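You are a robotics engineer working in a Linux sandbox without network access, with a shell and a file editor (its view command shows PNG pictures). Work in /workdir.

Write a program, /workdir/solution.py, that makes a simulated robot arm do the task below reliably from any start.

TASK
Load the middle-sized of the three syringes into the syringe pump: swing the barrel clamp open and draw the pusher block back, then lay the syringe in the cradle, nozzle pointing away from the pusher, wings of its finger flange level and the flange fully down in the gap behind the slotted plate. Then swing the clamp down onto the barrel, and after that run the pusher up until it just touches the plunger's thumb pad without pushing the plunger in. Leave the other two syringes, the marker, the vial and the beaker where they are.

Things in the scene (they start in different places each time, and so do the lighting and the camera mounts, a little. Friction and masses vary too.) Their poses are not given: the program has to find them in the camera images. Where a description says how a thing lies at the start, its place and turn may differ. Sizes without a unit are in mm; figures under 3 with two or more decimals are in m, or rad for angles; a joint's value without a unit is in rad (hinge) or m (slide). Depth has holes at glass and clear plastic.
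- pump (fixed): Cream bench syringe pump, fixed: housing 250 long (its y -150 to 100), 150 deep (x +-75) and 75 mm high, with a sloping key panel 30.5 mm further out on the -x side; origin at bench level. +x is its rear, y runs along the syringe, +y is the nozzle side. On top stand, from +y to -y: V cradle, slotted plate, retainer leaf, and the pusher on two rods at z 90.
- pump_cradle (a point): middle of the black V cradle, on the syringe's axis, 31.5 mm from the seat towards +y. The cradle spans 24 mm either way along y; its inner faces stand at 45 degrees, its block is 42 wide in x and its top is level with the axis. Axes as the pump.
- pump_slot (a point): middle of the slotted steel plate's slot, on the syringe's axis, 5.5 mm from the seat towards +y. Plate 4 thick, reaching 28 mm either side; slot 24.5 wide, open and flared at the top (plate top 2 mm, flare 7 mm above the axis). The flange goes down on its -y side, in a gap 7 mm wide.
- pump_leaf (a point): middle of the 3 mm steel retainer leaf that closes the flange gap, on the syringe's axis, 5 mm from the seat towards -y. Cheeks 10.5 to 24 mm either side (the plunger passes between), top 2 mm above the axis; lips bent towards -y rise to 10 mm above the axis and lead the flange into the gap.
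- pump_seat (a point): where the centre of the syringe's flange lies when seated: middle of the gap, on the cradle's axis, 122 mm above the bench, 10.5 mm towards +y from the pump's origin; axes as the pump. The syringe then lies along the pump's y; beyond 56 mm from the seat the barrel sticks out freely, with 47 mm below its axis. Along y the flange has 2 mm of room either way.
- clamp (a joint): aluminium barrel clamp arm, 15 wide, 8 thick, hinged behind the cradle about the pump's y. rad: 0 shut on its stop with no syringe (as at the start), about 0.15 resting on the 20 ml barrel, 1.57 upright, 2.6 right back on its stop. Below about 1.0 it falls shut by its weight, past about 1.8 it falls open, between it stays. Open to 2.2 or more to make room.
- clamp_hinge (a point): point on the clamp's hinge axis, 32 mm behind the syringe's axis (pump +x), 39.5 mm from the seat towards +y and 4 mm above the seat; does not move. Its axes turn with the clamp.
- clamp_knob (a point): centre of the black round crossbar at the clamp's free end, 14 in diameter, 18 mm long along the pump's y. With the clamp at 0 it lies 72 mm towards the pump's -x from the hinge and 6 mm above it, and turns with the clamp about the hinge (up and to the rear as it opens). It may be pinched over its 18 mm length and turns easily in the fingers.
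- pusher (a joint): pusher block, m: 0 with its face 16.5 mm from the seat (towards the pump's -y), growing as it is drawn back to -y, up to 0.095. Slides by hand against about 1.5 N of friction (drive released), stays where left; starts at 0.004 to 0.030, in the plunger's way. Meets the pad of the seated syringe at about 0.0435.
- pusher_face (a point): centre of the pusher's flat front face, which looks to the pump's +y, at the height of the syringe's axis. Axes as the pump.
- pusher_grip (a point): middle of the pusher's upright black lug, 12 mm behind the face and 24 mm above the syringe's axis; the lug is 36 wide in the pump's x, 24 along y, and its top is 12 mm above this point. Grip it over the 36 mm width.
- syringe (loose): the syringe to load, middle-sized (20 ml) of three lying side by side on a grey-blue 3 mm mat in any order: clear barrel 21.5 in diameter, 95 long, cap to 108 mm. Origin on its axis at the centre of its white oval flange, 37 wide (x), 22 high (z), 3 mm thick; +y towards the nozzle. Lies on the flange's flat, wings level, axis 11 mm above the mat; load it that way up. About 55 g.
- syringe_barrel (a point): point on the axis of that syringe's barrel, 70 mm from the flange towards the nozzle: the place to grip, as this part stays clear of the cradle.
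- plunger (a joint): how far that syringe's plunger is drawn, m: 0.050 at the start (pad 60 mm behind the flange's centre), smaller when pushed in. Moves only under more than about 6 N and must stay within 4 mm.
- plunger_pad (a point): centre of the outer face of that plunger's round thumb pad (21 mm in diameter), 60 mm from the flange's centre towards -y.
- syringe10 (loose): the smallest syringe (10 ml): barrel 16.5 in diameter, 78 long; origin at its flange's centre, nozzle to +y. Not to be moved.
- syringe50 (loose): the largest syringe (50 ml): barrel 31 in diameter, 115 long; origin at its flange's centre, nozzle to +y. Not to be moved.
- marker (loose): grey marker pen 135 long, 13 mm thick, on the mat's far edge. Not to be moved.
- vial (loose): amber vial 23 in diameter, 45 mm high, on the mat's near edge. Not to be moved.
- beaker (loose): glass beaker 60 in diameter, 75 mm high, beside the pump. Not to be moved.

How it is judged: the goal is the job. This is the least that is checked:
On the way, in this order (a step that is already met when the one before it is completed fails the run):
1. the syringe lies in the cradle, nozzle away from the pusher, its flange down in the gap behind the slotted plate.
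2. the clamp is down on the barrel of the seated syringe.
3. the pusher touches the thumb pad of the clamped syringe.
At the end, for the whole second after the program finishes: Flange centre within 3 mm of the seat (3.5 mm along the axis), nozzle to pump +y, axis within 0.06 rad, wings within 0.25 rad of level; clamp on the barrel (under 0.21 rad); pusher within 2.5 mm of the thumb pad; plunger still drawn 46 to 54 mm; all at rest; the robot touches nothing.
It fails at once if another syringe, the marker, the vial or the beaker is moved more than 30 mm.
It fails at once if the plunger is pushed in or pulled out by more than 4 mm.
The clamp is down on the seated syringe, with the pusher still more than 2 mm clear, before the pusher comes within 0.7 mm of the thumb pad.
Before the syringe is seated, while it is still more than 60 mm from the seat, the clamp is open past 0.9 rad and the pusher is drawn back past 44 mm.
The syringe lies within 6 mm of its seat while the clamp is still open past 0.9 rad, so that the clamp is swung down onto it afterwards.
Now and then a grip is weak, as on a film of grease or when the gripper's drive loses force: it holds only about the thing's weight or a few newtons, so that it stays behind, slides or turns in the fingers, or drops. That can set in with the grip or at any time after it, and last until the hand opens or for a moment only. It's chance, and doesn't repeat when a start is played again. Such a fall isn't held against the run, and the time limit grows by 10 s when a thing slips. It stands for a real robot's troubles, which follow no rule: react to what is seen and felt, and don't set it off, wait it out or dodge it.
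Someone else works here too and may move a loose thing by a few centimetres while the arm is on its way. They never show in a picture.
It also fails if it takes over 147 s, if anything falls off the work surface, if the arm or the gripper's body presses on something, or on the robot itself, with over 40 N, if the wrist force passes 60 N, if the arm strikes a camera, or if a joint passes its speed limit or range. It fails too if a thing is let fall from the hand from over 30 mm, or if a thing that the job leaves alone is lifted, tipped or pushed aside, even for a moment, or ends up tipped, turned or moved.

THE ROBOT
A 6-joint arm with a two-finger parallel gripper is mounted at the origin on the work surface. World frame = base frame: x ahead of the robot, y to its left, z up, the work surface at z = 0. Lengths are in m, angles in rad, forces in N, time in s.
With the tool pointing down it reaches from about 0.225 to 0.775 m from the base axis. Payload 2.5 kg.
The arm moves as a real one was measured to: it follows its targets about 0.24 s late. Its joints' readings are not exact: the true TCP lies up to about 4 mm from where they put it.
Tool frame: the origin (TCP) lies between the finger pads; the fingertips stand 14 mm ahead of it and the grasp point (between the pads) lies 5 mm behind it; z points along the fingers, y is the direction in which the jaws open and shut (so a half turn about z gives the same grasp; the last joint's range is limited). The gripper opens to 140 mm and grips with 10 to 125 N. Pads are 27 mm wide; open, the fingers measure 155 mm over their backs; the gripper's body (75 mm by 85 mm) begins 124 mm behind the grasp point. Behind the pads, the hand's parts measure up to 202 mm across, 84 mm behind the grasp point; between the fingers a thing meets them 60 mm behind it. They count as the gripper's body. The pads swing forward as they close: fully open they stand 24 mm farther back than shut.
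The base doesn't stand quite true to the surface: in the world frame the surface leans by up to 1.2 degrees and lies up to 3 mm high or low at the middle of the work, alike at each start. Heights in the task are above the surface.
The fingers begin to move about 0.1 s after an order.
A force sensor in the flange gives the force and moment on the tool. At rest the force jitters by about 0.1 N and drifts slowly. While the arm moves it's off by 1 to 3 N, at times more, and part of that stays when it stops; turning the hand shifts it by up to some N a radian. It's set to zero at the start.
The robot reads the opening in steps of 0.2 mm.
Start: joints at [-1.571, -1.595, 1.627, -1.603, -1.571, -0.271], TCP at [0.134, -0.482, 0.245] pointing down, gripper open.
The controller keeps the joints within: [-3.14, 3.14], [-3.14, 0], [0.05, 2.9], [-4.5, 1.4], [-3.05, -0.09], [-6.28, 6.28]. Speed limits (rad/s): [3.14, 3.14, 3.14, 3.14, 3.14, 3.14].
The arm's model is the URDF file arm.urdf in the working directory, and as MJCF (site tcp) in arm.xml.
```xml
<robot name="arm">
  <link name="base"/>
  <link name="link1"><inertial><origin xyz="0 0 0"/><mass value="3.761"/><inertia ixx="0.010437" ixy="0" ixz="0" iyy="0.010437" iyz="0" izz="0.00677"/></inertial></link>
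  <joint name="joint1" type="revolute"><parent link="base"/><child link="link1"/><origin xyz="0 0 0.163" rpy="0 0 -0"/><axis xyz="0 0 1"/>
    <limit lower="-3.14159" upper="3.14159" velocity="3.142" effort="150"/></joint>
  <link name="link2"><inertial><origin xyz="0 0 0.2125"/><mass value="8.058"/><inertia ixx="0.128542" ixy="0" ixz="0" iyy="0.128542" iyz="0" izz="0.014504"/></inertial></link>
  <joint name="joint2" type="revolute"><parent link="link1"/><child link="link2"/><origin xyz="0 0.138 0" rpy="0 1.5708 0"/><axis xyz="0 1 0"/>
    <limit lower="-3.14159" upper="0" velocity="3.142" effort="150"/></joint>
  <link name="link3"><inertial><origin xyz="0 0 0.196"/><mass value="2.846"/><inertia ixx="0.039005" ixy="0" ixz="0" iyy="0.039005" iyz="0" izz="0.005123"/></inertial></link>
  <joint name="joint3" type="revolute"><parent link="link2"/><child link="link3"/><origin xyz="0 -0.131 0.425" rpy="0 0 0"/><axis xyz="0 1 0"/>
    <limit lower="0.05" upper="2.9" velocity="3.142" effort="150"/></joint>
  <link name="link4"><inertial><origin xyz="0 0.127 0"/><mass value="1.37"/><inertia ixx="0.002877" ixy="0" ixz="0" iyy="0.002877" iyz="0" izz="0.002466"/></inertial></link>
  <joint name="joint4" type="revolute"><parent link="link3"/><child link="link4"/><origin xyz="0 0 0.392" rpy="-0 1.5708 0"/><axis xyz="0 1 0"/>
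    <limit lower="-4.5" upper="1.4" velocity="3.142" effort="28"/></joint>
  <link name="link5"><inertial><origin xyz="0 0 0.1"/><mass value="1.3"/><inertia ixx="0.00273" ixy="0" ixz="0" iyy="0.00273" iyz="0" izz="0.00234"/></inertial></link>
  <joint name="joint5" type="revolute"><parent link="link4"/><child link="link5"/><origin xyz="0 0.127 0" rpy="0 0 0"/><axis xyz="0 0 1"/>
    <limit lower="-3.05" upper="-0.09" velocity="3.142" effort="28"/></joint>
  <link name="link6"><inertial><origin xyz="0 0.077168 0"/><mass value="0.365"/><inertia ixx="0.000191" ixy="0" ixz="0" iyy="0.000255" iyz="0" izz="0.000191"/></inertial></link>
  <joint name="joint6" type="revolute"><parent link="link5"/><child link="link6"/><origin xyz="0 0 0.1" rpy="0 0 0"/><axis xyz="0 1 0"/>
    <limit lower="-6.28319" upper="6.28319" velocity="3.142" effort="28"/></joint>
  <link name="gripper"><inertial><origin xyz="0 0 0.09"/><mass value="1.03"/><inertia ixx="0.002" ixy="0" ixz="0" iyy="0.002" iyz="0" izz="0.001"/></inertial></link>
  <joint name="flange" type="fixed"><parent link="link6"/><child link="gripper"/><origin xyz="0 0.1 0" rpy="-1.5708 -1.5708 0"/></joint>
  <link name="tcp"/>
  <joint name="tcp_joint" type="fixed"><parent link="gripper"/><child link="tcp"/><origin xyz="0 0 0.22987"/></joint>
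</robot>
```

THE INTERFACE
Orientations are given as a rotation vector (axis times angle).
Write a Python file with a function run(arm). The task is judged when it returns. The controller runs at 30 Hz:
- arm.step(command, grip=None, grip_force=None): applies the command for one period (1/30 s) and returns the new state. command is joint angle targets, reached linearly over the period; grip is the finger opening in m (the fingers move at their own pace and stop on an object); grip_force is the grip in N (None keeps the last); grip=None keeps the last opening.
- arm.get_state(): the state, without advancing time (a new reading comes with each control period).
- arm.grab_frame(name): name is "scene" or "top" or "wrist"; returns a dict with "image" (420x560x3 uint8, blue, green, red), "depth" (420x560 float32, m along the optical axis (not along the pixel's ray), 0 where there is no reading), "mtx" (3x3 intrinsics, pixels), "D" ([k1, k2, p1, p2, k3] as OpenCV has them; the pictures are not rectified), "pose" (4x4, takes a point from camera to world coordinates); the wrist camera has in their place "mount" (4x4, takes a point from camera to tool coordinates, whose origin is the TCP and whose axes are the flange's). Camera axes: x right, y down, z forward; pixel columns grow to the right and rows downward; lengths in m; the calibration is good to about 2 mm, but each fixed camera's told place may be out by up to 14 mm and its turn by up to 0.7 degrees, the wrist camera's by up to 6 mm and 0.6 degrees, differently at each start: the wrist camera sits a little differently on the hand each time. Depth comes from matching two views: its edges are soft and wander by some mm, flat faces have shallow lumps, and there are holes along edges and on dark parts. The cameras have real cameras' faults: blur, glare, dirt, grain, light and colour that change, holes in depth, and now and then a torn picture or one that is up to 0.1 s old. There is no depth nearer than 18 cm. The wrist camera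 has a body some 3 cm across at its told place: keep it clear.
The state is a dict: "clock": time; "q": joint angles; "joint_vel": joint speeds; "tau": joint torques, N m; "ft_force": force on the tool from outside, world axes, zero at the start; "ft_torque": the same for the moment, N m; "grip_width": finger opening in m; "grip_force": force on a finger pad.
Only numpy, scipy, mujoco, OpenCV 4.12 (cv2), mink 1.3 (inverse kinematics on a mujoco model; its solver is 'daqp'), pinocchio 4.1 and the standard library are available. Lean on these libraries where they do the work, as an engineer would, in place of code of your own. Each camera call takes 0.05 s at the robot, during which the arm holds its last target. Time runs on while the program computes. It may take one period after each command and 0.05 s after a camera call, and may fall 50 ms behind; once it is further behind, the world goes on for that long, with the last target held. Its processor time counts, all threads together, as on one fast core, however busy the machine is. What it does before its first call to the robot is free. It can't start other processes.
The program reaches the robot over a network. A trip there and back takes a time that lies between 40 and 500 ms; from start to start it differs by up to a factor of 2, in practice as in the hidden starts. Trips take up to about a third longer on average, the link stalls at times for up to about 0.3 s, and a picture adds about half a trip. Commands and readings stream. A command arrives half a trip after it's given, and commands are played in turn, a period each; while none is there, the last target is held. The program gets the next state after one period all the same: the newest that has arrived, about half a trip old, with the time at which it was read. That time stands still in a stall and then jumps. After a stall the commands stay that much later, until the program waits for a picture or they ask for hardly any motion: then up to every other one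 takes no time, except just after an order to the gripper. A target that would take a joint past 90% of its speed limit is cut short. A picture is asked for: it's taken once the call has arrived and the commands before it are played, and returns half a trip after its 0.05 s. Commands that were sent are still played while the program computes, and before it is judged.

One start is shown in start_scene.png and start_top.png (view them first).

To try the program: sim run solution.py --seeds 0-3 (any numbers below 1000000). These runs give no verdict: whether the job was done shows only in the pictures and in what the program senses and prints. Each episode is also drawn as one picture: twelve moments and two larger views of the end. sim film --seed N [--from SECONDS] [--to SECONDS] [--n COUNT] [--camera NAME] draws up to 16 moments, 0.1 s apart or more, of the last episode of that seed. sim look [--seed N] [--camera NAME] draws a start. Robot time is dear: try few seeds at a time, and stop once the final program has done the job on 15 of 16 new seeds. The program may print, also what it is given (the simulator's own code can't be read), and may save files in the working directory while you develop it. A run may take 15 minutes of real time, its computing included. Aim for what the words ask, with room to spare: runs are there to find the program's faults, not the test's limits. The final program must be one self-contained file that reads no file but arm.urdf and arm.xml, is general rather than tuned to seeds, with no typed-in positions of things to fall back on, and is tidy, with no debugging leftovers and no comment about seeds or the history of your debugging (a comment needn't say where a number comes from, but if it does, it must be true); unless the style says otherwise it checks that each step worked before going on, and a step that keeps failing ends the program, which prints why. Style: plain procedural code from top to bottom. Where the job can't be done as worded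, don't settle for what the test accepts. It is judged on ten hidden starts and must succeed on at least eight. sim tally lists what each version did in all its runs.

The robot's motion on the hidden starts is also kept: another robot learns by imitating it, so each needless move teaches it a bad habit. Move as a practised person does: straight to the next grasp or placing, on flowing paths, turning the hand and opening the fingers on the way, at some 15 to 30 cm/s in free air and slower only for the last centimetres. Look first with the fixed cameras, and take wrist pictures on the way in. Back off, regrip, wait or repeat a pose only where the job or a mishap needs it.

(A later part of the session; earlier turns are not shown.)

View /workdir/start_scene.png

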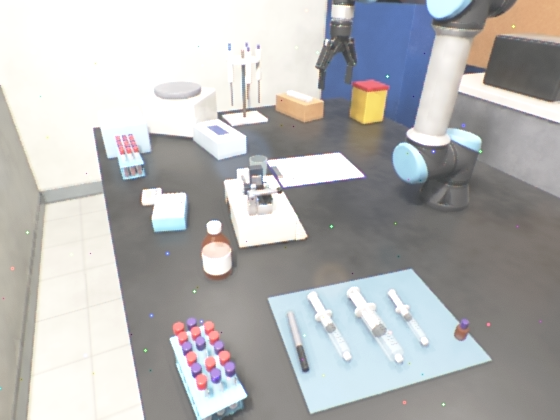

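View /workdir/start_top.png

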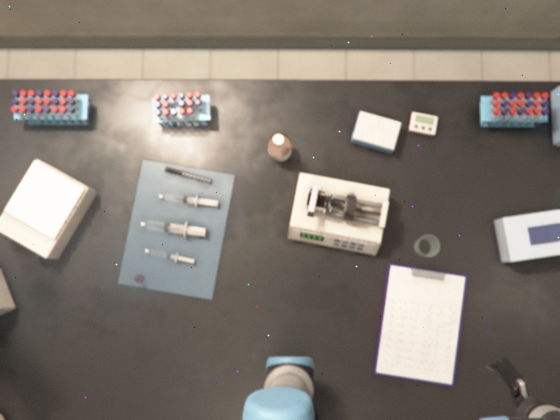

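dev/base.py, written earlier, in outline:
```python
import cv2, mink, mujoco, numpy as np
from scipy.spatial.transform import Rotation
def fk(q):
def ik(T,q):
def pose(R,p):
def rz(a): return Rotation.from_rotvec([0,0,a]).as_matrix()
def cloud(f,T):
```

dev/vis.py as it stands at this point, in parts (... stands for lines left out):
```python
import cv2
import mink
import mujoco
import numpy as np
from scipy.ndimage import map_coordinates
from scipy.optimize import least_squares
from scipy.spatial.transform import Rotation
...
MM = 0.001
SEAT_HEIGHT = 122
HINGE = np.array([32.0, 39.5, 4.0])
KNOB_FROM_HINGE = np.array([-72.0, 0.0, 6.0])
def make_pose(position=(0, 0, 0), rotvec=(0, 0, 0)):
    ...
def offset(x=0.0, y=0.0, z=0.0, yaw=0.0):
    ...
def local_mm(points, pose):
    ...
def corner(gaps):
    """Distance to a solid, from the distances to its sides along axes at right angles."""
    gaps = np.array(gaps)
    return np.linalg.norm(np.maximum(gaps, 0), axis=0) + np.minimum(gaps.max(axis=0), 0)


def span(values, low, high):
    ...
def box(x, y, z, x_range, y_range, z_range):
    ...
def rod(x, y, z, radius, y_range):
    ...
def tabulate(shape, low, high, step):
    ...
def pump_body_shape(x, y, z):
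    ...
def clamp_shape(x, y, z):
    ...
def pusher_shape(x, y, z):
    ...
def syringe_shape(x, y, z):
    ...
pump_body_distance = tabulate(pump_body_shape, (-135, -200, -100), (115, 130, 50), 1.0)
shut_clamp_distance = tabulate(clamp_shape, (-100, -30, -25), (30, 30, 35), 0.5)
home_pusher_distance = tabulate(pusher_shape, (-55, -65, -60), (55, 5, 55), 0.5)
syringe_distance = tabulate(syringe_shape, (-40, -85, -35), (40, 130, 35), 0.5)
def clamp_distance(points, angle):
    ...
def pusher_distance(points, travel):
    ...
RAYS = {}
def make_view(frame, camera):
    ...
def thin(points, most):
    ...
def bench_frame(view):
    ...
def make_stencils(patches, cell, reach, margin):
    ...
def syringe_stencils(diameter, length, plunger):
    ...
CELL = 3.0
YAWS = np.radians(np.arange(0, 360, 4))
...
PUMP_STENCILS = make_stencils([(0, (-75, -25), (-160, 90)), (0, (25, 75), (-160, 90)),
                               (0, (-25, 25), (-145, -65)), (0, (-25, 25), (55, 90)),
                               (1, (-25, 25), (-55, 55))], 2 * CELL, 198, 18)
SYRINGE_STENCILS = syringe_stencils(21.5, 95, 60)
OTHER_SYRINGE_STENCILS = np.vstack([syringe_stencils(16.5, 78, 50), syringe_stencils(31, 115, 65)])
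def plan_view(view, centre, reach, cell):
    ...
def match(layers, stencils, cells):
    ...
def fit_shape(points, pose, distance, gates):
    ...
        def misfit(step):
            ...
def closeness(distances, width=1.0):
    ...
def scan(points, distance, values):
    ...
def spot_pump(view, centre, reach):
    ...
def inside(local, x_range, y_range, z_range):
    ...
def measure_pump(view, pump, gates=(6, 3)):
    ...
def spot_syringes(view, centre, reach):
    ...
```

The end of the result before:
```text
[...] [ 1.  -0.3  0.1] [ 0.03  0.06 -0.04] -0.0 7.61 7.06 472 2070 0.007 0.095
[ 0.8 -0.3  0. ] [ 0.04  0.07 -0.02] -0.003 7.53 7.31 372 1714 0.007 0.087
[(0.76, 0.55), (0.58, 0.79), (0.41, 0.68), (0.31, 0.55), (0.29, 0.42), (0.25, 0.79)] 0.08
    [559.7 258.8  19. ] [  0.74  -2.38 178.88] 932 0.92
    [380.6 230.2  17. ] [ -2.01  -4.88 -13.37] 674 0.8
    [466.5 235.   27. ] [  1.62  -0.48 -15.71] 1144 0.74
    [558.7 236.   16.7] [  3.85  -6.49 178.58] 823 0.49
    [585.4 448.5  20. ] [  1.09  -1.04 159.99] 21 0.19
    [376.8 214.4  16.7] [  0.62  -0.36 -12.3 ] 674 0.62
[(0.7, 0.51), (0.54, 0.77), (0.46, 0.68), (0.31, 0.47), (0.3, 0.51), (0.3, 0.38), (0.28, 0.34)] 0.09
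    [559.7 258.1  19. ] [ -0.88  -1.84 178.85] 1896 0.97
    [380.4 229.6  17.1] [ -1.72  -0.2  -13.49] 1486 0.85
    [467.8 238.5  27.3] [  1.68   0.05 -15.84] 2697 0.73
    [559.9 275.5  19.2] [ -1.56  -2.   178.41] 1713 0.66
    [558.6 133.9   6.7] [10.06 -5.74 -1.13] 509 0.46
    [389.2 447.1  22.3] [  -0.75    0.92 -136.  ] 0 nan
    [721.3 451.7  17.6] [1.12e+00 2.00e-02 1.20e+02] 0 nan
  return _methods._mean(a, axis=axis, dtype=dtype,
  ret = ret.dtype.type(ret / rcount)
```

```bash
cd /workdir/dev; cat > t3.py <<'E'
from vis import *
from base import fk
import pickle,glob
def cal(f,w,tip):
    v=make_view(f,f['mount']); L=v['points']/MM
    L=L[(abs(L[:,0]-13.5)<9)&(abs(L[:,1])<w/2+16)&(L[:,2]<tip+12)&(L[:,2]>tip-30)]
    x=np.median(L[:,0]); L=L[abs(L[:,0]-x)<1.5]
    mid=(np.percentile(L[:,1],10)+np.percentile(L[:,1],90))/2
    zs=[np.percentile(S[:,2],97) for S in (L[L[:,1]<mid],L[L[:,1]>mid])]
    g=f['image'].astype(np.float32).mean(2); out=[]
    for sg in (-1,1):
        z=np.arange(tip-12,tip+12,.25); ys=mid+sg*(w/2+3.75)+np.linspace(-2,2,7)
        P=np.array([[x+.4,y,zz] for zz in z for y in ys])*MM; Pc=(P-f['mount'][:3,3])@f['mount'][:3,:3]
        u=cv2.projectPoints(Pc,np.zeros(3),np.zeros(3),f['mtx'],np.array(f['D']))[0].reshape(-1,2)
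        p=map_coordinates(g,u[:,::-1].T,order=1).reshape(len(z),-1).mean(1); d=p[12:]-p[:-12]; k=d.argmax(); out+=[z[k+6],d[k]]
    return np.round([x,mid,*zs],1),np.round(out,1)
for tg in (85293,75451):
    o=pickle.load(open(f'data/c1_{tg}.pkl','rb'))
    for f,s in o['frames'][:8]: w=s['grip_width']*1e3; print(round(w),*cal(f,w,14 if w<100 else -10))
    Q=np.array([q for q,s in o['log']])[:108,0]; t=np.array([s['clock'] for q,s in o['log']])[:108]; R=np.array([s['q'] for q,s in o['log']])[:108,0]
    from scipy.signal import lfilter
    def r(v):
        tt=np.arange(0,5,.002); c=np.interp(tt,np.arange(108)/30,Q)-Q[0]; a=np.exp(-.002/abs(v[1])); y=lfilter([1-a],[1,-a],c)+Q[0]
        return np.interp(t-t[0]-v[0],tt,y)-R
    s=least_squares(r,[.4,.08]); print('delay,tau',s.x,abs(s.fun).max())
for n in sorted(glob.glob('data/t_*.pkl')): print(*cal(pickle.load(open(n,'rb'))['wrist'],140,-10))
E
python3 t3.py
```

```text
140 [ 10.   -0.7 -15.1 -14.8] [-15.   58.  -11.2  75.6]
40 [10.6 -0.3  6.3  8. ] [  5.5  66.7   7.5 145.1]
40 [10.6 -0.1  6.6  8.2] [ 5.5 86.   6.8 89.3]
60 [10.2 -0.1  5.3  5.7] [ 4.5 78.7  5.8 59.2]
22 [10.4 -0.3  6.6  8.3] [ 6.  43.5 12.2 37. ]
40 [10.6 -0.3  6.8  8.3] [ 5.5 31.2  5.5 47.5]
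60 [10.3 -0.6  5.5  6.2] [ 4.2 46.4  6.2 87. ]
50 [10.4 -0.5  5.8  5.6] [ 6.  87.7  7.2 93.4]
delay,tau [0.45700765 0.13946833] 0.002703352609700227
140 [ 10.8  -5.8 -14.7 -14. ] [-12.2 102.3 -10.5  48.9]
40 [11.4 -5.7  6.6  8.8] [ 8.5 79.7  9.2 73.8]
40 [11.4 -5.7  8.6  9.2] [ 8.5 28.4  9.5 81.6]
60 [11.3 -5.5  4.6  6.6] [ 5.5 41.9  7.5 75.5]
22 [11.4 -5.7 10.   9.4] [ 7.5 18.8  8.5 19.1]
40 [11.4 -5.9  9.2  8.9] [ 5.2 16.6  8.2 18. ]
60 [11.5 -5.5  4.9  7.4] [ 5.  52.   6.  39.6]
50 [11.5 -5.6  6.7  5.4] [14.8 48.2  8.  44.6]
delay,tau [0.46537145 0.17967601] 0.005094786210584901
[  9.1  -1.  -12.1 -12.5] [ -9.   86.5 -10.8  25. ]
[ 11.5  -3.6 -14.1 -13.9] [-10.  148.9 -11.5  33.4]
[ 11.6  -5.3 -14.4 -13.6] [-10.2 107.5  -8.8   9. ]
[ 12.   -1.2 -17.4 -15.4] [-10.2 172.8  -8.5  29.2]
[ 11.9  -1.8 -18.1 -16. ] [-13.  102.  -11.8  95.5]
[ 12.3   1.3 -15.2 -13.6] [ -8.8 114.6  -8.8  30.5]
[ 15.1   0.3 -13.1 -10.7] [ -0.8 112.1  -1.8  26.4]
[  9.5  -6.2 -11.6  -8.6] [ -8.2 150.1  -5.2  60.1]
[ 12.   -1.2 -10.1  -7. ] [ -1.8 120.3   0.2  78.8]
[  8.8   0.6 -11.8 -12.5] [ -8.8 151.  -10.  110.4]
```

```bash
cd /workdir; cat > dev/touch.py <<'E'
import sys; sys.path.insert(0,'/workdir/dev')
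from base import *
import pickle
def run(arm):
    s=arm.get_state(); q=s['q'].copy(); T=fk(q); tag=int(abs(s['joint_vel'][0])*1e8); log=[]; fr=[]
    def st(g=None):
        nonlocal q
        q=ik(T,q); s=arm.step(q,g,20); log.append((T[2,3],s)); return s
    def go(z,t,g):
        z0=T[2,3]; n=int(t*30)
        for i in range(1,n+1):
            u=i/n; T[2,3]=z0+(z-z0)*u**3*(10-15*u+6*u*u); st(g)
        for i in range(14): st()
    go(.07,1.5,.034); fr.append((arm.grab_frame('wrist'),arm.get_state()))
    go(.036,.6,.0215); fr.append((arm.grab_frame('wrist'),arm.get_state()))
    import vis
    f,s=fr[-1]; B=vis.bench_frame(vis.make_view(f,fk(s['q'])@f['mount'])); h=vis.local_mm(T[:3,3],B)[2]
    go(T[2,3]-(h-19)*1e-3,.5,None)
    f0=st()['ft_force'][2]
    for i in range(200):
        T[2,3]-=.0001; s=st()
        if s['ft_force'][2]-f0>3: break
    go(T[2,3]+.02,.6,None)
    pickle.dump((fr,log),open(f'/workdir/data/touch_{tag}.pkl','wb')); print(tag,h)
E
sim run dev/touch.py --seeds 12-14; cd dev; cat > t4.py <<'E'
exec(open('t3.py').read().split('for tg in')[0])
for n in glob.glob('data/touch_*'):
    fr,log=pickle.load(open(n,'rb'))
    z=np.array([fk(s['q'])[2,3] for c,s in log]); F=np.array([s['ft_force'][2] for c,s in log]); k=F.argmax()
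    print(n); print(np.c_[z*1e3,F][k-30:k+3:3].round(2).tolist())
    f0=np.median(F[k-45:k-30]); j=np.where(F[:k]<f0+.7)[0][-1]; zc=z[j]
    print('min cmd',min(c for c,s in log)*1e3)
    for f,s in fr:
        T=fk(s['q']); B=bench_frame(make_view(f,T@f['mount'])); h=local_mm(T[:3,3],B)[2]
        print('  tip by touch',round(h-(T[2,3]-zc)*1e3,1),*cal(f,s['grip_width']*1e3,12))
print([(round(s['clock'],2),round(s['grip_width']*1e3,1)) for c,s in log[5:60:3]])
E
python3 t4.py
```

```text
seed 12: stopped at 4.04 s: the program stopped with an error, or used up its computing time (4.04 s)
  peaks (forces smoothed over 0.04 s; joint_speed as a share of its limit): {'wrist_N': 0.59, 'joint_speed': 0.17}
seed 13: ran (16.42 s, 4.92 s of it while the program computed)
  peaks (forces smoothed over 0.04 s; joint_speed as a share of its limit): {'wrist_N': 45.75, 'joint_speed': 0.17}
  printed:
    68686 34.029885950291025
seed 14: ran (17.58 s, 6.52 s of it while the program computed)
  peaks (forces smoothed over 0.04 s; joint_speed as a share of its limit): {'wrist_N': 45.89, 'joint_speed': 0.17}
  printed:
    66811 36.231222188757634
seed 12 drawn, picture: /workdir/pics/film_17_12.png
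seed 13 drawn, picture: /workdir/pics/film_17_13.png
seed 14 drawn, picture: /workdir/pics/film_17_14.png
3 run
data/touch_66811.pkl
[[13.48, -0.58], [13.13, -0.55], [12.96, -0.69], [12.66, -0.68], [12.39, 5.56], [12.29, 13.21], [12.22, 19.93], [12.15, 27.25], [12.11, 33.0], [12.06, 38.59], [12.03, 42.56]]
min cmd 10.168777811242414
  tip by touch 13.0 [11.3 -0.5  8.3  8.5] [ 7.5 13.7  7.5 15.4]
  tip by touch 12.9 [11.5 -0.3  8.9  9. ] [11.2 14.3 11.2 15.7]
data/touch_68686.pkl
[[13.13, 1.15], [12.88, 1.0], [12.71, 0.45], [12.49, 2.62], [12.46, 3.65], [12.23, 19.93], [12.18, 25.33], [12.15, 29.46], [12.12, 32.85], [12.07, 38.79], [12.03, 43.76]]
min cmd 10.170114049709037
  tip by touch 10.6 [14.3 -0.3  7.5  1.3] [ 8.5 15.7  8.  12.3]
  tip by touch 10.6 [14.2  1.5  8.5  9.3] [ 5.2 18.8  7.2 13.4]
[(0.01, 140.1), (0.1, 140.1), (0.17, 140.1), (0.32, 136.0), (0.39, 117.7), (0.44, 105.1), (0.62, 59.3), (0.72, 36.5), (0.75, 34.2), (0.85, 34.0), (0.99, 34.0), (1.12, 34.0), (1.18, 34.0), (1.27, 34.0), (1.4, 34.0), (1.52, 34.0), (1.62, 34.0), (1.72, 34.0), (2.45, 34.0)]
```

```bash
cd /workdir; cat > solution.py <<'E'
"""Load the 20 ml syringe into the syringe pump.

The top camera gives rough poses. Each grasp and the placing are then aimed from a wrist depth
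picture taken on the way in, by fitting the parts' shapes to it; that picture also checks the
step before. Poses are 4x4 matrices in m. Shapes, offsets and finger openings are in mm.
The pump's frame has its origin at the seat.
"""
import cv2
import mink
import mujoco
import numpy as np
from scipy.ndimage import convolve1d, map_coordinates
from scipy.optimize import least_squares
from scipy.spatial.transform import Rotation

cv2.setNumThreads(1)

MM = 0.001
PERIOD = 1 / 30
TRIES = 4

# The pump and the syringe
DECK_HEIGHT = 75
SEAT_HEIGHT = 122
HINGE = np.array([32.0, 39.5, 4.0])
KNOB_FROM_HINGE = np.array([-72.0, 0.0, 6.0])
KNOB_LENGTH, LUG_WIDTH, BARREL_DIAMETER = 18, 36, 21.5
BARREL_LENGTH = 95
PAD_CONTACT = 43.5          # pusher travel at which it meets the pad of a syringe centred in the gap
GAP_PLAY = 2.0              # the flange's room either way

# Aims
CLAMP_OPEN, CLAMP_SHUT = 2.52, 0.18     # let go just short of the back stop and of the barrel
PUSHER_BACK = 76            # so far back that it clears the pad even if the lug slid along the pads
FLANGE_AIM = -1.0           # nearer the leaf, whose lips lead in, than the plate
BARREL_GRIPS = (73, 79, 85)  # from the flange; the fingers clear the cradle at each
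CLEARANCE = 14              # the fingers open this much wider than what they go round

# Speeds in m/s and rad/s, grips in N
FAST, NEAR, SLOW, CREEP = 0.26, 0.12, 0.05, 0.012
TURN_SPEED = 1.6
LIGHT_GRIP, FIRM_GRIP = 12, 30


class StepFailed(Exception):
    """A step that cannot be done; it ends the program."""


# ---------------------------------------------------------------- frames

def make_pose(position=(0, 0, 0), rotvec=(0, 0, 0)):
    pose = np.eye(4)
    pose[:3, :3] = Rotation.from_rotvec(rotvec).as_matrix()
    pose[:3, 3] = position
    return pose


def offset(x=0.0, y=0.0, z=0.0, yaw=0.0):
    return make_pose(np.array([x, y, z]) * MM, (0, 0, yaw))


DOWN = make_pose(rotvec=(np.pi, 0, 0))


def hand(x, y, z, yaw):
    """The tool pointing down; its x, the camera's side, is turned by `yaw`."""
    return offset(x, y, z, yaw) @ DOWN


def raised(pose, height):
    return offset(z=height) @ pose


def local_mm(points, pose):
    return (points - pose[:3, 3]) @ pose[:3, :3] / MM


def inside(points, x_range, y_range, z_range):
    low, high = np.array([x_range, y_range, z_range]).T
    return ((points > low) & (points < high)).all(axis=1)


def thin(points, most):
    return points[::len(points) // most + 1]


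# ---------------------------------------------------------------- shapes, as signed distances

def corner(gaps):
    """Distance to a solid, from the distances to its sides along axes at right angles."""
    gaps = np.array(gaps)
    return np.linalg.norm(np.maximum(gaps, 0), axis=0) + np.minimum(gaps.max(axis=0), 0)


def span(values, low, high):
    return np.maximum(low - values, values - high)


def box(x, y, z, x_range, y_range, z_range):
    return corner([span(x, *x_range), span(y, *y_range), span(z, *z_range)])


def rod(x, y, z, radius, y_range):
    return corner([np.hypot(x, z) - radius, span(y, *y_range)])


def pump_shape(x, y, z):
    """The pump's fixed parts."""
    side = np.abs(x)
    key_panel = 0.54 * (z + 47) - 0.84 * (x + 72)
    vee = (z + 15.2 - side) / np.sqrt(2)
    lip_along, lip_across = 0.79 * (z - 2) - 0.61 * (y + 5), 0.61 * (z - 2) + 0.79 * (y + 5)
    return np.min([
        np.maximum(box(x, y, z, (-106, 75), (-160.5, 89.5), (-122, -47)), key_panel),  # housing
        box(x, y, z, (-35, 35), (-157, -144), (-47, -14)),                    # end block
        rod(side - 23, y, z + 32, 4.5, (-144, -6)),                           # guide rods
        rod(x, y, z + 32, 3.5, (-144, -6)),                                   # lead screw
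        np.maximum(box(x, y, z, (-21, 21), (7.5, 55.5), (-47, 0.5)), vee),    # cradle
        box(side, y, z, (12.25, 28), (3.5, 7.5), (-47, 2)),                   # plate, beside the slot
        box(x, y, z, (-28, 28), (3.5, 7.5), (-47, -15.5)),                    # plate, below it
        box(side, y, z, (10.5, 24), (-6.5, -3.5), (-47, 2)),                  # leaf, cheeks
        box(x, y, z, (-24, 24), (-6.5, -3.5), (-47, -16)),                    # leaf, foot
        box(side, lip_across, lip_along, (10.5, 24), (-1.5, 1.5), (0, 9)),    # leaf, lips
        box(x, np.abs(y - 39.5), z, (24.5, 40.5), (8.5, 14), (-47, 12)),      # hinge posts
    ], axis=0)


def clamp_shape(x, y, z):
    """Arm and knob of the shut clamp, about its hinge."""
    return np.minimum(box(x, y, z, (-72, 6), (-7.5, 7.5), (2, 10)), rod(x + 72, y, z - 6, 7, (-9, 9)))


def pusher_shape(x, y, z):
    """Lug and carriage of the pusher at travel 0."""
    return np.minimum(box(x, y, z, (-18, 18), (-40.5, -16.5), (-17, 36)),
                      box(x, y, z, (-34, 34), (-42.5, -16.5), (-44, -17)))


def syringe_shape(x, y, z):
    """What shows of the 20 ml syringe in depth; of the clear barrel that is only the scale."""
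    oval = (np.hypot(x / 18.5, z / 11) - 1) * 13
    return np.min([
        corner([oval, span(y, -1.5, 1.5)]),                                   # flange
        box(x, y, z, (-8.3, 8.3), (-58, 0), (-1.2, 1.2)),                     # plunger, flat rib
        box(x, y, z, (-1.2, 1.2), (-58, 0), (-8.3, 8.3)),                     # plunger, upright rib
        rod(x, y, z, 10.5, (-60, -57)),                                       # thumb pad
        rod(x, y, z, 5.3, (97, 108)),                                         # cap
        box(x, y, z, (-6, 6), (18, 78), (10.7, 10.9)),                        # scale
    ], axis=0)


def tabulate(shape, low, high, step):
    """A fast stand-in for `shape`, taking rows of points, that interpolates in a grid."""
    xs, ys, zs = (np.arange(a, b, step) for a, b in zip(low, high))
    y, z = np.meshgrid(ys, zs, indexing="ij")
    table = np.array([shape(np.full_like(y, x), y, z).astype(np.float32) for x in xs])
    return lambda points: map_coordinates(table, (points - low).T / step, float, order=1, mode="nearest")


pump_distance = tabulate(pump_shape, (-135, -200, -100), (115, 130, 50), 1.0)
shut_clamp_distance = tabulate(clamp_shape, (-100, -30, -25), (30, 30, 35), 0.5)
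home_pusher_distance = tabulate(pusher_shape, (-55, -65, -60), (55, 5, 55), 0.5)
syringe_distance = tabulate(syringe_shape, (-40, -85, -35), (40, 130, 35), 0.5)


def clamp_turn(angle):
    return Rotation.from_rotvec([0, angle, 0]).as_matrix()


def clamp_distance(points, angle):
    return shut_clamp_distance((points - HINGE) @ clamp_turn(angle))


def pusher_distance(points, travel):
    return home_pusher_distance(points + [0, travel, 0])


# ---------------------------------------------------------------- rough search in plan view

CELL = 3.0
YAWS = np.radians(np.arange(0, 360, 4))


def make_stencils(patches, cell, reach, margin):
    """For each of YAWS a two-layer stencil: +1 on the patches (layer, x range, y range), -1 around."""
    ticks = np.arange(-(reach // cell), reach // cell + 1) * cell
    u, v = np.meshgrid(ticks, ticks)
    stencils = []
    for yaw in YAWS:
        x, y = u * np.cos(yaw) + v * np.sin(yaw), v * np.cos(yaw) - u * np.sin(yaw)
        gaps = [corner([span(x, *xs), span(y, *ys)]) for _, xs, ys in patches]
        cover = np.zeros((2, *x.shape))
        for (layer, _, _), gap in zip(patches, gaps):
            cover[layer] = np.minimum(cover[layer] + np.clip(0.5 - gap / cell, 0, 1), 1)
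        stencils.append((2 * cover - 1) * (np.min(gaps, axis=0) < margin) / cover.sum())
    return np.array(stencils, np.float32)


def syringe_stencils(diameter, length, plunger):
    """About the barrel's middle. Layer 0 is the hole it leaves in depth, layer 1 plunger and cap."""
    radius, end = diameter / 2, length / 2
    return make_stencils([(0, (-radius - 1.2, radius + 1.2), (-end, end + 2)),
                          (1, (-0.8 * radius, 0.8 * radius), (-end - plunger, -end)),
                          (1, (-5, 5), (end + 2, end + 13))], CELL, 126, 8)


SYRINGE_STENCILS = syringe_stencils(BARREL_DIAMETER, BARREL_LENGTH, 60)
OTHER_SIZE_STENCILS = np.vstack([syringe_stencils(16.5, 78, 50), syringe_stencils(31, 115, 65)])
# Layer 0 is the housing's deck, layer 1 what stands on it.
PUMP_STENCILS = make_stencils([(0, (-75, -25), (-160, 90)), (0, (25, 75), (-160, 90)),
                               (0, (-25, 25), (-145, -65)), (0, (-25, 25), (55, 90)),
                               (1, (-25, 25), (-55, 55))], 2 * CELL, 198, 18)


def bench_under(view, position):
    """A frame in the bench's surface below `position`, turned as the world."""
    points = thin(view["points"], 6000)
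    design = np.c_[points[:, :2], np.ones(len(points))]
    plane = np.zeros(3)
    for tolerance in (0.03, 0.015, 0.008, 0.005):
        near = np.abs(points[:, 2] - design @ plane) < tolerance
        plane = np.linalg.lstsq(design[near], points[near, 2], rcond=None)[0]
    return make_pose((*position[:2], plane @ [*position[:2], 1]), (plane[1], -plane[0], 0))


def plan_view(view, centre, reach, cell):
    """A view resampled onto the xy plane of `centre`: heights above it (NaN at holes), and holes."""
    size = int(2 * reach / cell)
    to_camera = np.linalg.inv(view["camera"]) @ centre @ offset(-reach, -reach)
    homography = to_camera[:3, [0, 1, 3]] * [cell * MM, cell * MM, 1]
    maps = cv2.initUndistortRectifyMap(view["mtx"], view["D"], np.linalg.inv(homography), np.eye(3),
                                       (size, size), cv2.CV_32FC1)
    height = np.where(view["hole"], np.nan, (view["grid"] - centre[:3, 3]) @ centre[:3, 2] / MM)
    return (cv2.remap(np.float32(height), *maps, cv2.INTER_NEAREST, borderValue=np.nan),
            cv2.remap(np.float32(view["hole"]), *maps, cv2.INTER_LINEAR))


def match(layers, stencils, cells):
    """With the stencils centred on each of `cells`: the best score, and which stencil has it."""
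    size = stencils.shape[-1]
    padded = np.pad(np.array(layers, np.float32), [(0, 0), (size // 2,) * 2, (size // 2,) * 2])
    windows = np.lib.stride_tricks.sliding_window_view(padded, (2, size, size))[0]
    scores = np.tensordot(windows[cells[:, 0], cells[:, 1]], stencils, axes=([1, 2, 3], [1, 2, 3]))
    return scores.max(axis=1), scores.argmax(axis=1)


def spot_pump(view, bench, reach):
    """The pump's rough pose within `reach` of the frame `bench`, or None."""
    cell = 2 * CELL
    height, _ = plan_view(view, bench @ offset(z=DECK_HEIGHT), reach, cell)
    deck, tall = np.abs(height) < 22, (height > 22) & (height < 95)
    cells = thin(np.argwhere(cv2.dilate(np.uint8(tall), np.ones((5, 5)))), 4000)
    scores, turns = match([deck, tall], PUMP_STENCILS, cells)
    if not len(cells) or scores.max() < 0.3:
        return None
    y, x = cells[scores.argmax()] * cell - reach
    return bench @ offset(x, y, SEAT_HEIGHT, YAWS[turns[scores.argmax()]])


def spot_syringes(view, centre, reach, least_score):
    """Rough poses, best first, of what is most like the 20 ml size in the xy plane of `centre`."""
    height, hole = plan_view(view, centre, reach, CELL)
    hole = cv2.morphologyEx(hole, cv2.MORPH_CLOSE, np.ones((3, 3)))
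    solid = cv2.medianBlur(np.uint8((height > -5) & (height < 16)), 3)
    cells = thin(np.argwhere((cv2.blur(hole, (4, 4)) > 0.85) & (cv2.blur(hole, (17, 17)) < 0.8)), 3000)
    scores, turns = match([hole, solid], SYRINGE_STENCILS, cells)
    rivals, _ = match([hole, solid], OTHER_SIZE_STENCILS, cells)
    found = []
    while len(cells) and scores.max() > least_score:
        best = scores.argmax()
        around = np.linalg.norm(cells - cells[best], axis=1) * CELL < 25
        if scores[best] > rivals[around].max() - 0.03:
            y, x = cells[best] * CELL - reach
            found.append(centre @ offset(x, y, 0, YAWS[turns[best]]) @ offset(y=-BARREL_LENGTH / 2))
        scores[around] = 0
    return found


# ---------------------------------------------------------------- fine measurement

def fit_shape(points, pose, distance, gates):
    """Move `pose` until the shape lies on the points, taking those within ever narrower gates."""
    def misfit(step):
        moved = (local - step[:3]) @ Rotation.from_rotvec(step[3:] / 100).as_matrix()
        return np.r_[distance(moved), 0.05 * step]

    for gate in gates:
        local = local_mm(points, pose)
        local = thin(local[np.abs(distance(local)) < gate], 3000)
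        step = least_squares(misfit, np.zeros(6), loss="cauchy", f_scale=gate / 3, x_scale=gate,
                             max_nfev=12, ftol=1e-4).x
        pose = pose @ make_pose(step[:3] * MM, step[3:] / 100)
    return pose


def scan(points, distance, values, least_points):
    """The value at which a moving part lies on most points, or None if they are too few."""
    scores = np.array([np.exp(-0.5 * distance(points, value) ** 2).sum() for value in values])
    if scores.max() < least_points:
        return None
    return np.average(values, weights=np.maximum(scores - 0.9 * scores.max(), 0))


def measure_pump(view, pose):
    """From a rough pose: the pump's pose, clamp angle and pusher travel (None if hidden), or None."""
    local = local_mm(view["points"], pose)
    near = inside(local, (-130, 125), (-195, 125), (-95, 95))
    upper = near & (local[:, 2] > -38)
    points = np.vstack([thin(view["points"][upper], 6000), thin(view["points"][near & ~upper], 2500)])
    pose = fit_shape(points, pose, pump_distance, (15, 6, 3))

    local = local_mm(view["points"][upper], pose)
    swept = local[inside(local, (-55, 120), (28.5, 50.5), (-5, 95)) & (pump_distance(local) > 2)]
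    angle = scan(thin(swept, 600), clamp_distance, np.arange(-0.06, 2.68, 0.01), 40)
    if angle is not None:
        pose = fit_shape(points, pose, lambda p: np.minimum(pump_distance(p), clamp_distance(p, angle)), (2.5,))

    local = local_mm(view["points"][upper], pose)
    on_pump = np.abs(pump_distance(local)) < 1.5
    if (on_pump & (local[:, 2] > -20) & (local[:, 1] > -15)).sum() < 150:
        return None
    block = thin(local[inside(local, (-36, 36), (-140, -14), (-20, 40))], 2500)
    travel = scan(thin(block, 600), pusher_distance, np.arange(-2, 98, 1.0), 25)
    if travel is not None:
        travel = scan(block, pusher_distance, travel + np.arange(-4, 4, 0.2), 25)
    return {"pose": pose, "clamp": angle, "pusher": travel}


def off_pump(points, pump):
    """The points that are no part of the pump."""
    local = local_mm(points, pump["pose"])
    keep = pump_distance(local) > 1.2
    if pump["clamp"] is not None:
        keep &= clamp_distance(local, pump["clamp"]) > 2
    if pump["pusher"] is not None:
        keep &= pusher_distance(local, pump["pusher"]) > 1.5
    return points[keep]


def measure_syringe(view, pose, pump, gates=(8, 4, 2.5)):
    """From a rough pose: the syringe's pose, or None unless plunger and flange are both there."""
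    margin = gates[0]
    near = inside(local_mm(view["points"], pose), (-20 - margin, 20 + margin), (-80, 125), (2 - margin, 30))
    points = off_pump(view["points"][near], pump)
    pose = fit_shape(points, pose, syringe_distance, gates)
    local = local_mm(points, pose)
    on_shape = np.abs(syringe_distance(local)) < 1.5
    plunger = inside(local, (-13, 13), (-56, -5), (-3, 16))
    flange = inside(local, (-19, 19), (-3, 3), (-3, 13)) & (np.hypot(local[:, 0], local[:, 2]) > 9.5)
    if (plunger & on_shape).sum() < max(120, 0.7 * plunger.sum()) or (flange & on_shape).sum() < 15:
        return None
    return pose


def measure_mount_error(view, opening):
    """How far from their true place the fingers appear (tool frame, mm), or None if not seen.

    Of each pad the camera sees a narrow side, 7.5 mm thick; depth loses it short of the tip.
    """
    side, last_seen = 13.1, 9.3
    local = local_mm(view["points"], view["tool"])
    local = local[inside(local, (side - 9, side + 9), (-opening / 2 - 16, opening / 2 + 16), (-20, 22))]
    if len(local) < 100:
        return None
    x = np.median(local[:, 0])
    local = local[np.abs(local[:, 0] - x) < 1.5]
    y = scan(local, lambda p, mid: 2 * np.maximum(span(np.abs(p[:, 1] - mid) - opening / 2, 0.5, 7), 0),
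             np.arange(-10, 10, 0.1), 80)
    return None if y is None else np.array([x - side, y, np.percentile(local[:, 2], 97) - last_seen])


# ---------------------------------------------------------------- the arm

KINEMATICS = mink.Configuration(mujoco.MjModel.from_xml_path("arm.xml"))
TCP_TASK = mink.FrameTask("tcp", "site", position_cost=1.0, orientation_cost=0.3)


def tool_pose(joints):
    KINEMATICS.update(np.array(joints))
    return KINEMATICS.get_transform_frame_to_world("tcp", "site").as_matrix()


def solve_joints(pose, joints):
    KINEMATICS.update(np.array(joints))
    TCP_TASK.set_target(mink.SE3.from_matrix(pose))
    for _ in range(10):
        step = mink.solve_ik(KINEMATICS, [TCP_TASK], 1.0, "daqp", damping=1e-6)
        KINEMATICS.integrate_inplace(step, 1.0)
        if np.abs(step).max() < 1e-4:
            return KINEMATICS.q.copy()
    raise StepFailed(f"the point {pose[:3, 3].round(3)} is out of reach")


def to_coordinates(pose, last_yaw):
    """A tool pose as position, tilt and yaw: the nearest yaw that the last joint can reach."""
    tilt = Rotation.align_vectors([pose[:3, 2]], [[0, 0, -1]])[0]
    heading = tilt.inv().apply(pose[:3, 0])
    yaws = np.arctan2(heading[1], heading[0]) + 2 * np.pi * np.arange(-1, 2)
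    yaws = yaws[np.abs(yaws) < 5.45]
    return np.r_[pose[:3, 3], tilt.as_rotvec()[:2], yaws[np.abs(yaws - last_yaw).argmin()]]


def to_pose(coordinates):
    return make_pose(coordinates[:3], (*coordinates[3:5], 0)) @ offset(yaw=coordinates[5]) @ DOWN


def command(robot, coordinates=None):
    """One control period, towards new coordinates or holding the last."""
    if coordinates is not None:
        robot["joints"] = solve_joints(to_pose(coordinates), robot["joints"])
        robot["at"] = coordinates
    robot["state"] = robot["arm"].step(robot["joints"], robot["opening"] * MM, robot["grip"])


def dwell(robot, seconds):
    for _ in range(round(seconds / PERIOD)):
        command(robot)


def finger_gap(robot):
    return robot["state"]["grip_width"] / MM


def holds(robot, width):
    return abs(finger_gap(robot) - width) < 1.6


def smooth(samples, seconds):
    """Round off a timed path's corners, start and end."""
    window = np.hanning(2 * round(seconds / PERIOD / 2) + 3)[1:-1]
    half = len(window) // 2
    padded = np.concatenate([[samples[0]] * half, samples, [samples[-1]] * half])
    return convolve1d(padded, window / window.sum(), axis=0, mode="nearest")


def follow(robot, path, holding=None):
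    """Play a timed path. Brake and return False if what is held is lost or the hand meets something."""
    start_force, start_yaw = robot["state"]["ft_force"], robot["at"][5]
    progress, pace, trouble = 0.0, 1.0, False
    while progress < len(path) - 1 and pace > 0:
        progress = min(progress + pace, len(path) - 1)
        command(robot, np.array([np.interp(progress, np.arange(len(path)), column) for column in path.T]))
        # The force reading shifts as the hand turns.
        allowed = 22 + 12 * abs(robot["at"][5] - start_yaw)
        trouble |= np.linalg.norm(robot["state"]["ft_force"] - start_force) > allowed and not holding
        trouble |= holding is not None and finger_gap(robot) < holding - 2
        pace -= 0.15 * trouble
    return not trouble


def glide(robot, legs, holding=None, blend=0.45):
    """One flowing move through `legs`, each a tool pose and the speed at which to go there."""
    stops, times = [robot["at"]], [0.0]
    for pose, speed in legs:
        stops.append(to_coordinates(pose, stops[-1][5]))
        change = stops[-1] - stops[-2]
        times.append(times[-1] + max(np.linalg.norm(change[:3]) / speed,
                                     np.linalg.norm(change[3:]) / TURN_SPEED, 1e-3))
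    ticks = np.linspace(0, times[-1], int(times[-1] / PERIOD) + 2)
    path = np.array([np.interp(ticks, times, column) for column in np.transpose(stops)]).T
    return follow(robot, smooth(path, blend), holding)


def here(robot):
    return to_pose(robot["at"])


def close_on(robot, width, force):
    """Close the fingers; True if they stopped on something of this width."""
    dwell(robot, 0.15)
    robot["opening"], robot["grip"] = 0, force
    readings = {}
    for _ in range(round(3 / PERIOD)):
        command(robot)
        readings[robot["state"]["clock"]] = finger_gap(robot)
        recent = list(readings.values())[-3:]
        if len(recent) == 3 and np.ptp(recent) < 0.5 and recent[-1] < width + CLEARANCE / 2:
            break
    return holds(robot, width)


def let_go(robot, width):
    """Open the fingers once the arm has caught up with its target."""
    dwell(robot, 0.25)
    robot["opening"] = width + CLEARANCE
    dwell(robot, 0.1)


# ---------------------------------------------------------------- the cameras

def make_view(robot, frame, camera):
    """A depth picture as world points; `points` leaves out holes and the soft edges' strays."""
    depth, lens = frame["depth"], frame["mtx"].tobytes()
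    if lens not in robot["rays"]:
        pixels = np.indices(depth.shape, np.float32)[::-1].reshape(2, -1).T[:, None].copy()
        flat = cv2.undistortPoints(pixels, frame["mtx"], np.array(frame["D"])).reshape(*depth.shape, 2)
        robot["rays"][lens] = np.dstack([flat, np.ones_like(depth)])
    grid = (robot["rays"][lens] * depth[..., None]) @ camera[:3, :3].T + camera[:3, 3]
    hole = depth <= 0
    nearest = cv2.erode(np.float32(np.where(hole, 9, depth)), np.ones((3, 3)))
    return {"grid": grid, "hole": hole, "points": grid[~hole & (depth - nearest < 0.02 * depth)],
            "camera": camera, "mtx": frame["mtx"], "D": np.array(frame["D"])}


def top_view(robot):
    frame = robot["arm"].grab_frame("top")
    return make_view(robot, frame, frame["pose"])


def wrist_view(robot, calibrate=False):
    """A wrist picture with the arm at rest. The empty fingers in it can correct the camera's mount."""
    dwell(robot, 0.27)
    for _ in range(TRIES):
        frame = robot["arm"].grab_frame("wrist")
        robot["state"] = robot["arm"].get_state()
        tool = tool_pose(robot["state"]["q"])
        if np.abs(tool - here(robot))[:3].max(axis=0) @ [0.1, 0.1, 0.1, 1] < 1.5 * MM:
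            break
    if calibrate:
        view = {**make_view(robot, frame, tool @ frame["mount"]), "tool": tool}
        error = measure_mount_error(view, finger_gap(robot))
        if error is not None:
            robot["mount_errors"].append(error)
    error = np.mean(robot["mount_errors"] or [np.zeros(3)], axis=0)
    return {**make_view(robot, frame, tool @ offset(*-error) @ frame["mount"]), "tool": tool}


def look_at_pump(robot, pump, first=False):
    """Bring `pump` up to date from a wrist picture, and return the picture."""
    for _ in range(TRIES):
        view = wrist_view(robot, calibrate=first)
        pose = spot_pump(view, pump["pose"] @ offset(z=-SEAT_HEIGHT), 220) if first else pump["pose"]
        seen = None if pose is None else measure_pump(view, pose)
        if seen is not None and robot["mount_errors"]:
            pump.update(seen)
            return view
    raise StepFailed("the wrist camera cannot make out the pump and the fingers")


# ---------------------------------------------------------------- clamp and pusher

def knob_grasp(pump, angle, yaw):
    x, y, z = HINGE + clamp_turn(angle) @ KNOB_FROM_HINGE
    return pump["pose"] @ hand(x, y, z + 1, yaw)


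def lug_grasp(pump, travel, yaw):
    return pump["pose"] @ hand(0, -28.5 - travel, 25, yaw)


def rise_to(robot, pump, pose):
    """Legs that lift the fingers straight up, clear of the pump's parts, and then go to `pose`."""
    height = local_mm(here(robot)[:3, 3], pump["pose"])[2]
    return [(raised(here(robot), max(64 - height, 32)), NEAR * 1.3), (pose, FAST)]


def swing_clamp(robot, pump, goal, yaw):
    """Pinch the knob and carry it round to `goal`; True if it stayed between the fingers."""
    start = pump["clamp"]
    if start is None:
        return False
    grasp = knob_grasp(pump, start, yaw)
    swung = glide(robot, [(raised(grasp, 28), FAST * 0.7), (grasp, NEAR * 0.7)])
    if swung and close_on(robot, KNOB_LENGTH, LIGHT_GRIP):
        seconds = abs(goal - start) * np.linalg.norm(KNOB_FROM_HINGE) * MM / NEAR
        angles = smooth(np.linspace(start, goal, int(seconds / PERIOD) + 2), 0.6)
        path = np.array([to_coordinates(knob_grasp(pump, angle, yaw), robot["at"][5]) for angle in angles])
        swung = follow(robot, path, KNOB_LENGTH)
        dwell(robot, 0.2)
    swung = swung and holds(robot, KNOB_LENGTH)
    let_go(robot, KNOB_LENGTH)
    return swung


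def slide_pusher(robot, pump, legs_in, goal, yaw, gently=False):
    """Come in along `legs_in`, grip the lug and slide it to `goal`; True if it stayed gripped."""
    start = pump["pusher"]
    if start is None:
        return False
    grasp = lug_grasp(pump, start, yaw)
    robot["opening"] = LUG_WIDTH + CLEARANCE
    slid = glide(robot, legs_in + [(raised(grasp, 38), FAST * 0.8), (grasp, NEAR * 0.7)])
    if slid and close_on(robot, LUG_WIDTH, FIRM_GRIP):
        legs = [(lug_grasp(pump, goal, yaw), CREEP if gently else NEAR)]
        if gently and start > goal + 4:
            legs.insert(0, (lug_grasp(pump, goal + 4, yaw), SLOW * 1.4))
        slid = glide(robot, legs, LUG_WIDTH)
        dwell(robot, 0.2)
    slid = slid and holds(robot, LUG_WIDTH)
    let_go(robot, LUG_WIDTH)
    return slid


def overlook(pump, yaw=0.0):
    """Above the shut clamp's knob, where the wrist camera sees the whole pump."""
    return pump["pose"] @ hand(-44, 36, 80, yaw)


def open_clamp(robot, pump):
    robot["opening"] = KNOB_LENGTH + CLEARANCE
    glide(robot, [(overlook(pump), FAST)], blend=0.8)
    for attempt in range(TRIES):
        look_at_pump(robot, pump, first=attempt == 0)
        if (pump["clamp"] or 0) > 2.3 or swing_clamp(robot, pump, CLAMP_OPEN, 0.0):
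            pump["clamp"] = 2.6
            return
        print("The knob got away; looking again.")
        glide(robot, [(raised(here(robot), 45), NEAR), (raised(overlook(pump), 35), FAST)])
    raise StepFailed("the clamp would not swing open")


def draw_pusher_back(robot, pump, yaw):
    for _ in range(TRIES):
        rise = rise_to(robot, pump, None)[:1]
        if slide_pusher(robot, pump, rise, PUSHER_BACK, yaw):
            pump["pusher"] = PUSHER_BACK
            return
        print("The pusher's lug got away; looking again.")
        glide(robot, rise_to(robot, pump, pump["pose"] @ hand(0, -yaw / abs(yaw) * 60 - 40, 90, yaw)))
        look_at_pump(robot, pump)
    raise StepFailed("the pusher would not draw back")


def seated_place(view, pump):
    """How far along the pump's y the flange is from the seat, or None if the syringe is not seated."""
    syringe = measure_syringe(view, pump["pose"] @ offset(y=FLANGE_AIM), pump, (4, 2.5, 2))
    if syringe is None:
        return None
    relative = np.linalg.inv(pump["pose"]) @ syringe
    x, y, z = relative[:3, 3] / MM
    pitch, roll, yaw = np.abs(Rotation.from_matrix(relative[:3, :3]).as_rotvec())
    print("   seated?", np.round([x, y, z, pitch, roll, yaw], 3), pump["clamp"], pump["pusher"])
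    return y if np.hypot(x, z) < 2 and abs(y) < 3 and np.hypot(pitch, yaw) < 0.04 and roll < 0.18 else None


def behind_pusher(pump, travel):
    """Above the lug and a little behind it, where the camera sees pusher, syringe and clamp."""
    return pump["pose"] @ hand(0, -34 - travel, 88, np.pi / 2)


def shut_clamp(robot, pump):
    """Swing the clamp down, then look from above the pusher. Returns that picture."""
    for _ in range(TRIES):
        travel = pump["pusher"] or PUSHER_BACK
        swing_clamp(robot, pump, CLAMP_SHUT, np.pi)
        rise = raised(here(robot), 45)
        glide(robot, [(rise, NEAR * 1.3), (raised(behind_pusher(pump, travel), 0), FAST)])
        view = look_at_pump(robot, pump)
        if pump["clamp"] is not None and pump["clamp"] < 0.2:
            return view
        print("The clamp is not down on the barrel; trying again.")
        glide(robot, [(pump["pose"] @ hand(100, 39.5, 115, np.pi), FAST)])
        look_at_pump(robot, pump)
    raise StepFailed("the clamp would not come down on the barrel")


def run_pusher_up(robot, pump, view):
    """Close the gap seen between pusher and pad, and look again on the way out."""
    for attempt in range(TRIES + 1):
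        place = seated_place(view, pump)
        if place is not None and pump["pusher"] is not None:
            contact = PAD_CONTACT - place
            print("   gap", pump["pusher"] - contact)
            if pump["pusher"] - contact < 0.5:
                return
            if attempt < TRIES:
                # A hair past contact only slides the whole syringe within the play of its flange.
                goal = contact - np.clip((GAP_PLAY - place) / 2, 0.2, 1.0)
                slide_pusher(robot, pump, [], goal, np.pi / 2, gently=True)
                glide(robot, rise_to(robot, pump, behind_pusher(pump, goal + 10)))
        view = look_at_pump(robot, pump)
    raise StepFailed("the pusher is not seen to touch the pad of the seated syringe")


# ---------------------------------------------------------------- the syringe

def levelled(syringe, up):
    """The pose turned about the syringe's axis so that the wings are square to `up`, if nearly so."""
    roll = np.arctan2(syringe[:3, 0] @ up, syringe[:3, 2] @ up)
    return syringe @ make_pose(rotvec=(0, roll, 0)) if abs(roll) < 0.1 else syringe


def barrel_grasp(syringe, along=BARREL_GRIPS[0]):
    """Fingertips just below the axis, and the camera over the flange."""
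    return syringe @ hand(0, along, 7, -np.pi / 2)


def find_syringe(view, around, reach, pump):
    """The syringe's pose within `reach` of the point `around`: on the bench, else on the pump."""
    bench = bench_under(view, around)
    for height in (12, SEAT_HEIGHT + 6, DECK_HEIGHT + 11, 48, 105):
        for rough in spot_syringes(view, bench @ offset(z=height), reach, 0.25)[:2]:
            syringe = measure_syringe(view, rough, pump, (8, 4, 2.5) if height == 12 else (16, 8, 4, 2.5))
            if syringe is not None:
                return levelled(syringe, bench[:3, 2])
    return None


def clear_grasp(view, syringe):
    """The first barrel grasp with nothing in the fingers' way, or None."""
    for along in BARREL_GRIPS:
        grasp = barrel_grasp(syringe, along)
        local = local_mm(view["points"], grasp)
        local[:, 1] = np.abs(local[:, 1])
        if inside(local, (-15, 15), (13, (BARREL_DIAMETER + CLEARANCE) / 2 + 9), (-60, 14.5)).sum() < 25:
            return grasp
    return None


def approach_syringe(robot, pump, syringe):
    """Go above where the syringe is thought to lie and look. Returns the picture and its pose."""
    robot["opening"] = BARREL_DIAMETER + CLEARANCE
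    hover = raised(barrel_grasp(syringe), 70)
    cruise = pump["pose"][2, 3] + 0.072
    rise = raised(here(robot), max((cruise - here(robot)[2, 3]) / MM, 0))
    over = hover.copy()
    over[:3, 3] += 0.25 * (rise[:3, 3] - hover[:3, 3])
    over[2, 3] = max(over[2, 3], cruise - 0.02)
    glide(robot, [(rise, NEAR * 1.3), (over, FAST), (hover, FAST * 0.8)])
    view = wrist_view(robot, calibrate=True)
    return view, find_syringe(view, syringe[:3, 3], 170, pump)


def pick_up(robot, view, syringe):
    grasp = clear_grasp(view, syringe)
    if grasp is None:
        raise StepFailed("there is no room for the fingers beside the syringe's barrel")
    if not glide(robot, [(grasp @ offset(z=-38), FAST * 0.6), (grasp @ offset(z=-10), NEAR), (grasp, SLOW)]):
        return False
    return close_on(robot, BARREL_DIAMETER, FIRM_GRIP)


def carry_to_pump(robot, pump):
    hover = barrel_grasp(pump["pose"] @ offset(0, FLANGE_AIM, 36))
    start = here(robot)
    rise = raised(start, 60)
    arrive = raised(pump["pose"] @ offset(y=25) @ np.linalg.inv(pump["pose"]) @ hover, 25)
    return glide(robot, [(rise, NEAR * 1.3), (arrive, FAST), (hover, NEAR)], BARREL_DIAMETER)


def lay_in(robot, pump, view, syringe):
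    """Lower the syringe, as seen in the hand, into the seat and let go."""
    syringe = levelled(syringe, pump["pose"][:3, 2])
    grip = np.linalg.inv(syringe) @ view["tool"]
    print("   grip", (grip[:3, 3] / MM).round(1), Rotation.from_matrix((grip @ np.linalg.inv(barrel_grasp(np.eye(4))))[:3, :3]).as_rotvec().round(3),
          local_mm(syringe[:3, 3], pump["pose"]).round(1), pump["clamp"], pump["pusher"])
    legs = [(pump["pose"] @ offset(0, FLANGE_AIM, height) @ grip, speed)
            for height, speed in ((26, SLOW), (12, SLOW * 1.3), (0.6, SLOW * 0.7))]
    glide(robot, legs, BARREL_DIAMETER)
    let_go(robot, BARREL_DIAMETER - 3)


def load_syringe(robot, pump, syringe):
    view, syringe = approach_syringe(robot, pump, syringe)
    if syringe is None or not pick_up(robot, view, syringe) or not carry_to_pump(robot, pump):
        raise StepFailed("pick")
    view = look_at_pump(robot, pump)
    held = measure_syringe(view, view["tool"] @ np.linalg.inv(barrel_grasp(np.eye(4))), pump)
    if held is None:
        raise StepFailed("held")
    lay_in(robot, pump, view, held)
    glide(robot, [(raised(here(robot), 62), NEAR * 1.3), (raised(knob_grasp(pump, 2.6, np.pi), 52), FAST)])
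    view = look_at_pump(robot, pump)
    if seated_place(view, pump) is None:
        raise StepFailed("seat")


# ---------------------------------------------------------------- the job

def survey(robot):
    """Rough poses of the pump and of the 20 ml syringe, from the top camera."""
    for _ in range(TRIES):
        view = top_view(robot)
        bench = bench_under(view, (0.45, 0.0))
        pump = spot_pump(view, bench, 600)
        syringes = spot_syringes(view, bench @ offset(z=14), 600, 0.45)
        if pump is not None and syringes:
            return pump, syringes[0]
    raise StepFailed("the top camera shows no pump or no 20 ml syringe")


def run(arm):
    state = arm.get_state()
    robot = {"arm": arm, "state": state, "joints": state["q"], "at": to_coordinates(tool_pose(state["q"]), 0),
             "opening": state["grip_width"] / MM, "grip": FIRM_GRIP, "rays": {}, "mount_errors": []}
    try:
        rough_pump, syringe = survey(robot)
        pump = {"pose": rough_pump, "clamp": None, "pusher": None}
        open_clamp(robot, pump)
        # The pump, now seen from close by, shows how far out the top camera is.
        syringe = make_pose(pump["pose"][:3, 3] - rough_pump[:3, 3]) @ syringe
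        # The lug is gripped with the hand already turned the way the syringe needs.
        same_way = syringe[:3, 1] @ pump["pose"][:3, 1] > 0
        draw_pusher_back(robot, pump, -np.pi / 2 if same_way else np.pi / 2)
        load_syringe(robot, pump, syringe)
        view = shut_clamp(robot, pump)
        run_pusher_up(robot, pump, view)
        print("Done: the syringe is seated and clamped, and the pusher touches its pad.")
    except StepFailed as reason:
        print(f"Stopped: {reason}.")
E
cat > dev/trace.py <<'E'
# dev harness: runs solution.py unchanged, recording frames and states
import sys, pickle, traceback, numpy as np
sys.path.insert(0,'/workdir')
import solution as S
class Rec:
    def __init__(s,a): s.a=a; s.log=[]; s.frames=[]; s.ev=[]
    def step(s,q,g=None,f=None):
        st=s.a.step(q,g,f); s.log.append((np.array(q),g,f,st)); return st
    def get_state(s): return s.a.get_state()
    def grab_frame(s,n):
        f=s.a.grab_frame(n); s.frames.append((n,f,s.a.get_state(),len(s.log))); return f
def run(arm):
    r=Rec(arm); tag=int(abs(arm.get_state()['joint_vel'][0])*1e8); print('tag',tag)
    S.print=lambda *a: print(f"[{arm.get_state()['clock']:.1f}]",*a)
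    try: S.run(r)
    except Exception: print(traceback.format_exc())
    t=arm.get_state()['clock']
    pickle.dump({'log':r.log,'frames':r.frames},open(f'/workdir/data/run_{tag}.pkl','wb')); print('end',t)
E
/usr/bin/time -v python3 -c "import solution" 2>&1 | egrep "Maximum res|Elapsed|Error" ; sim run dev/trace.py --seeds 1-2
```

```text
seed 1: ran (16.7 s, 0.33 s of it while the program computed)
  peaks (forces smoothed over 0.04 s; joint_speed as a share of its limit): {'wrist_N': 18.0, 'joint_speed': 0.55}
  printed:
    tag 75451
    [15.2] Stopped: pick.
    end 15.1667
seed 2: ran (17.41 s, 0.33 s of it while the program computed)
  peaks (forces smoothed over 0.04 s; joint_speed as a share of its limit): {'wrist_N': 22.44, 'joint_speed': 0.55}
  printed:
    tag 104439
    [15.9] Stopped: pick.
    end 15.9083
seed 1 drawn, picture: /workdir/pics/film_19_1.png
seed 2 drawn, picture: /workdir/pics/film_19_2.png
2 run
```

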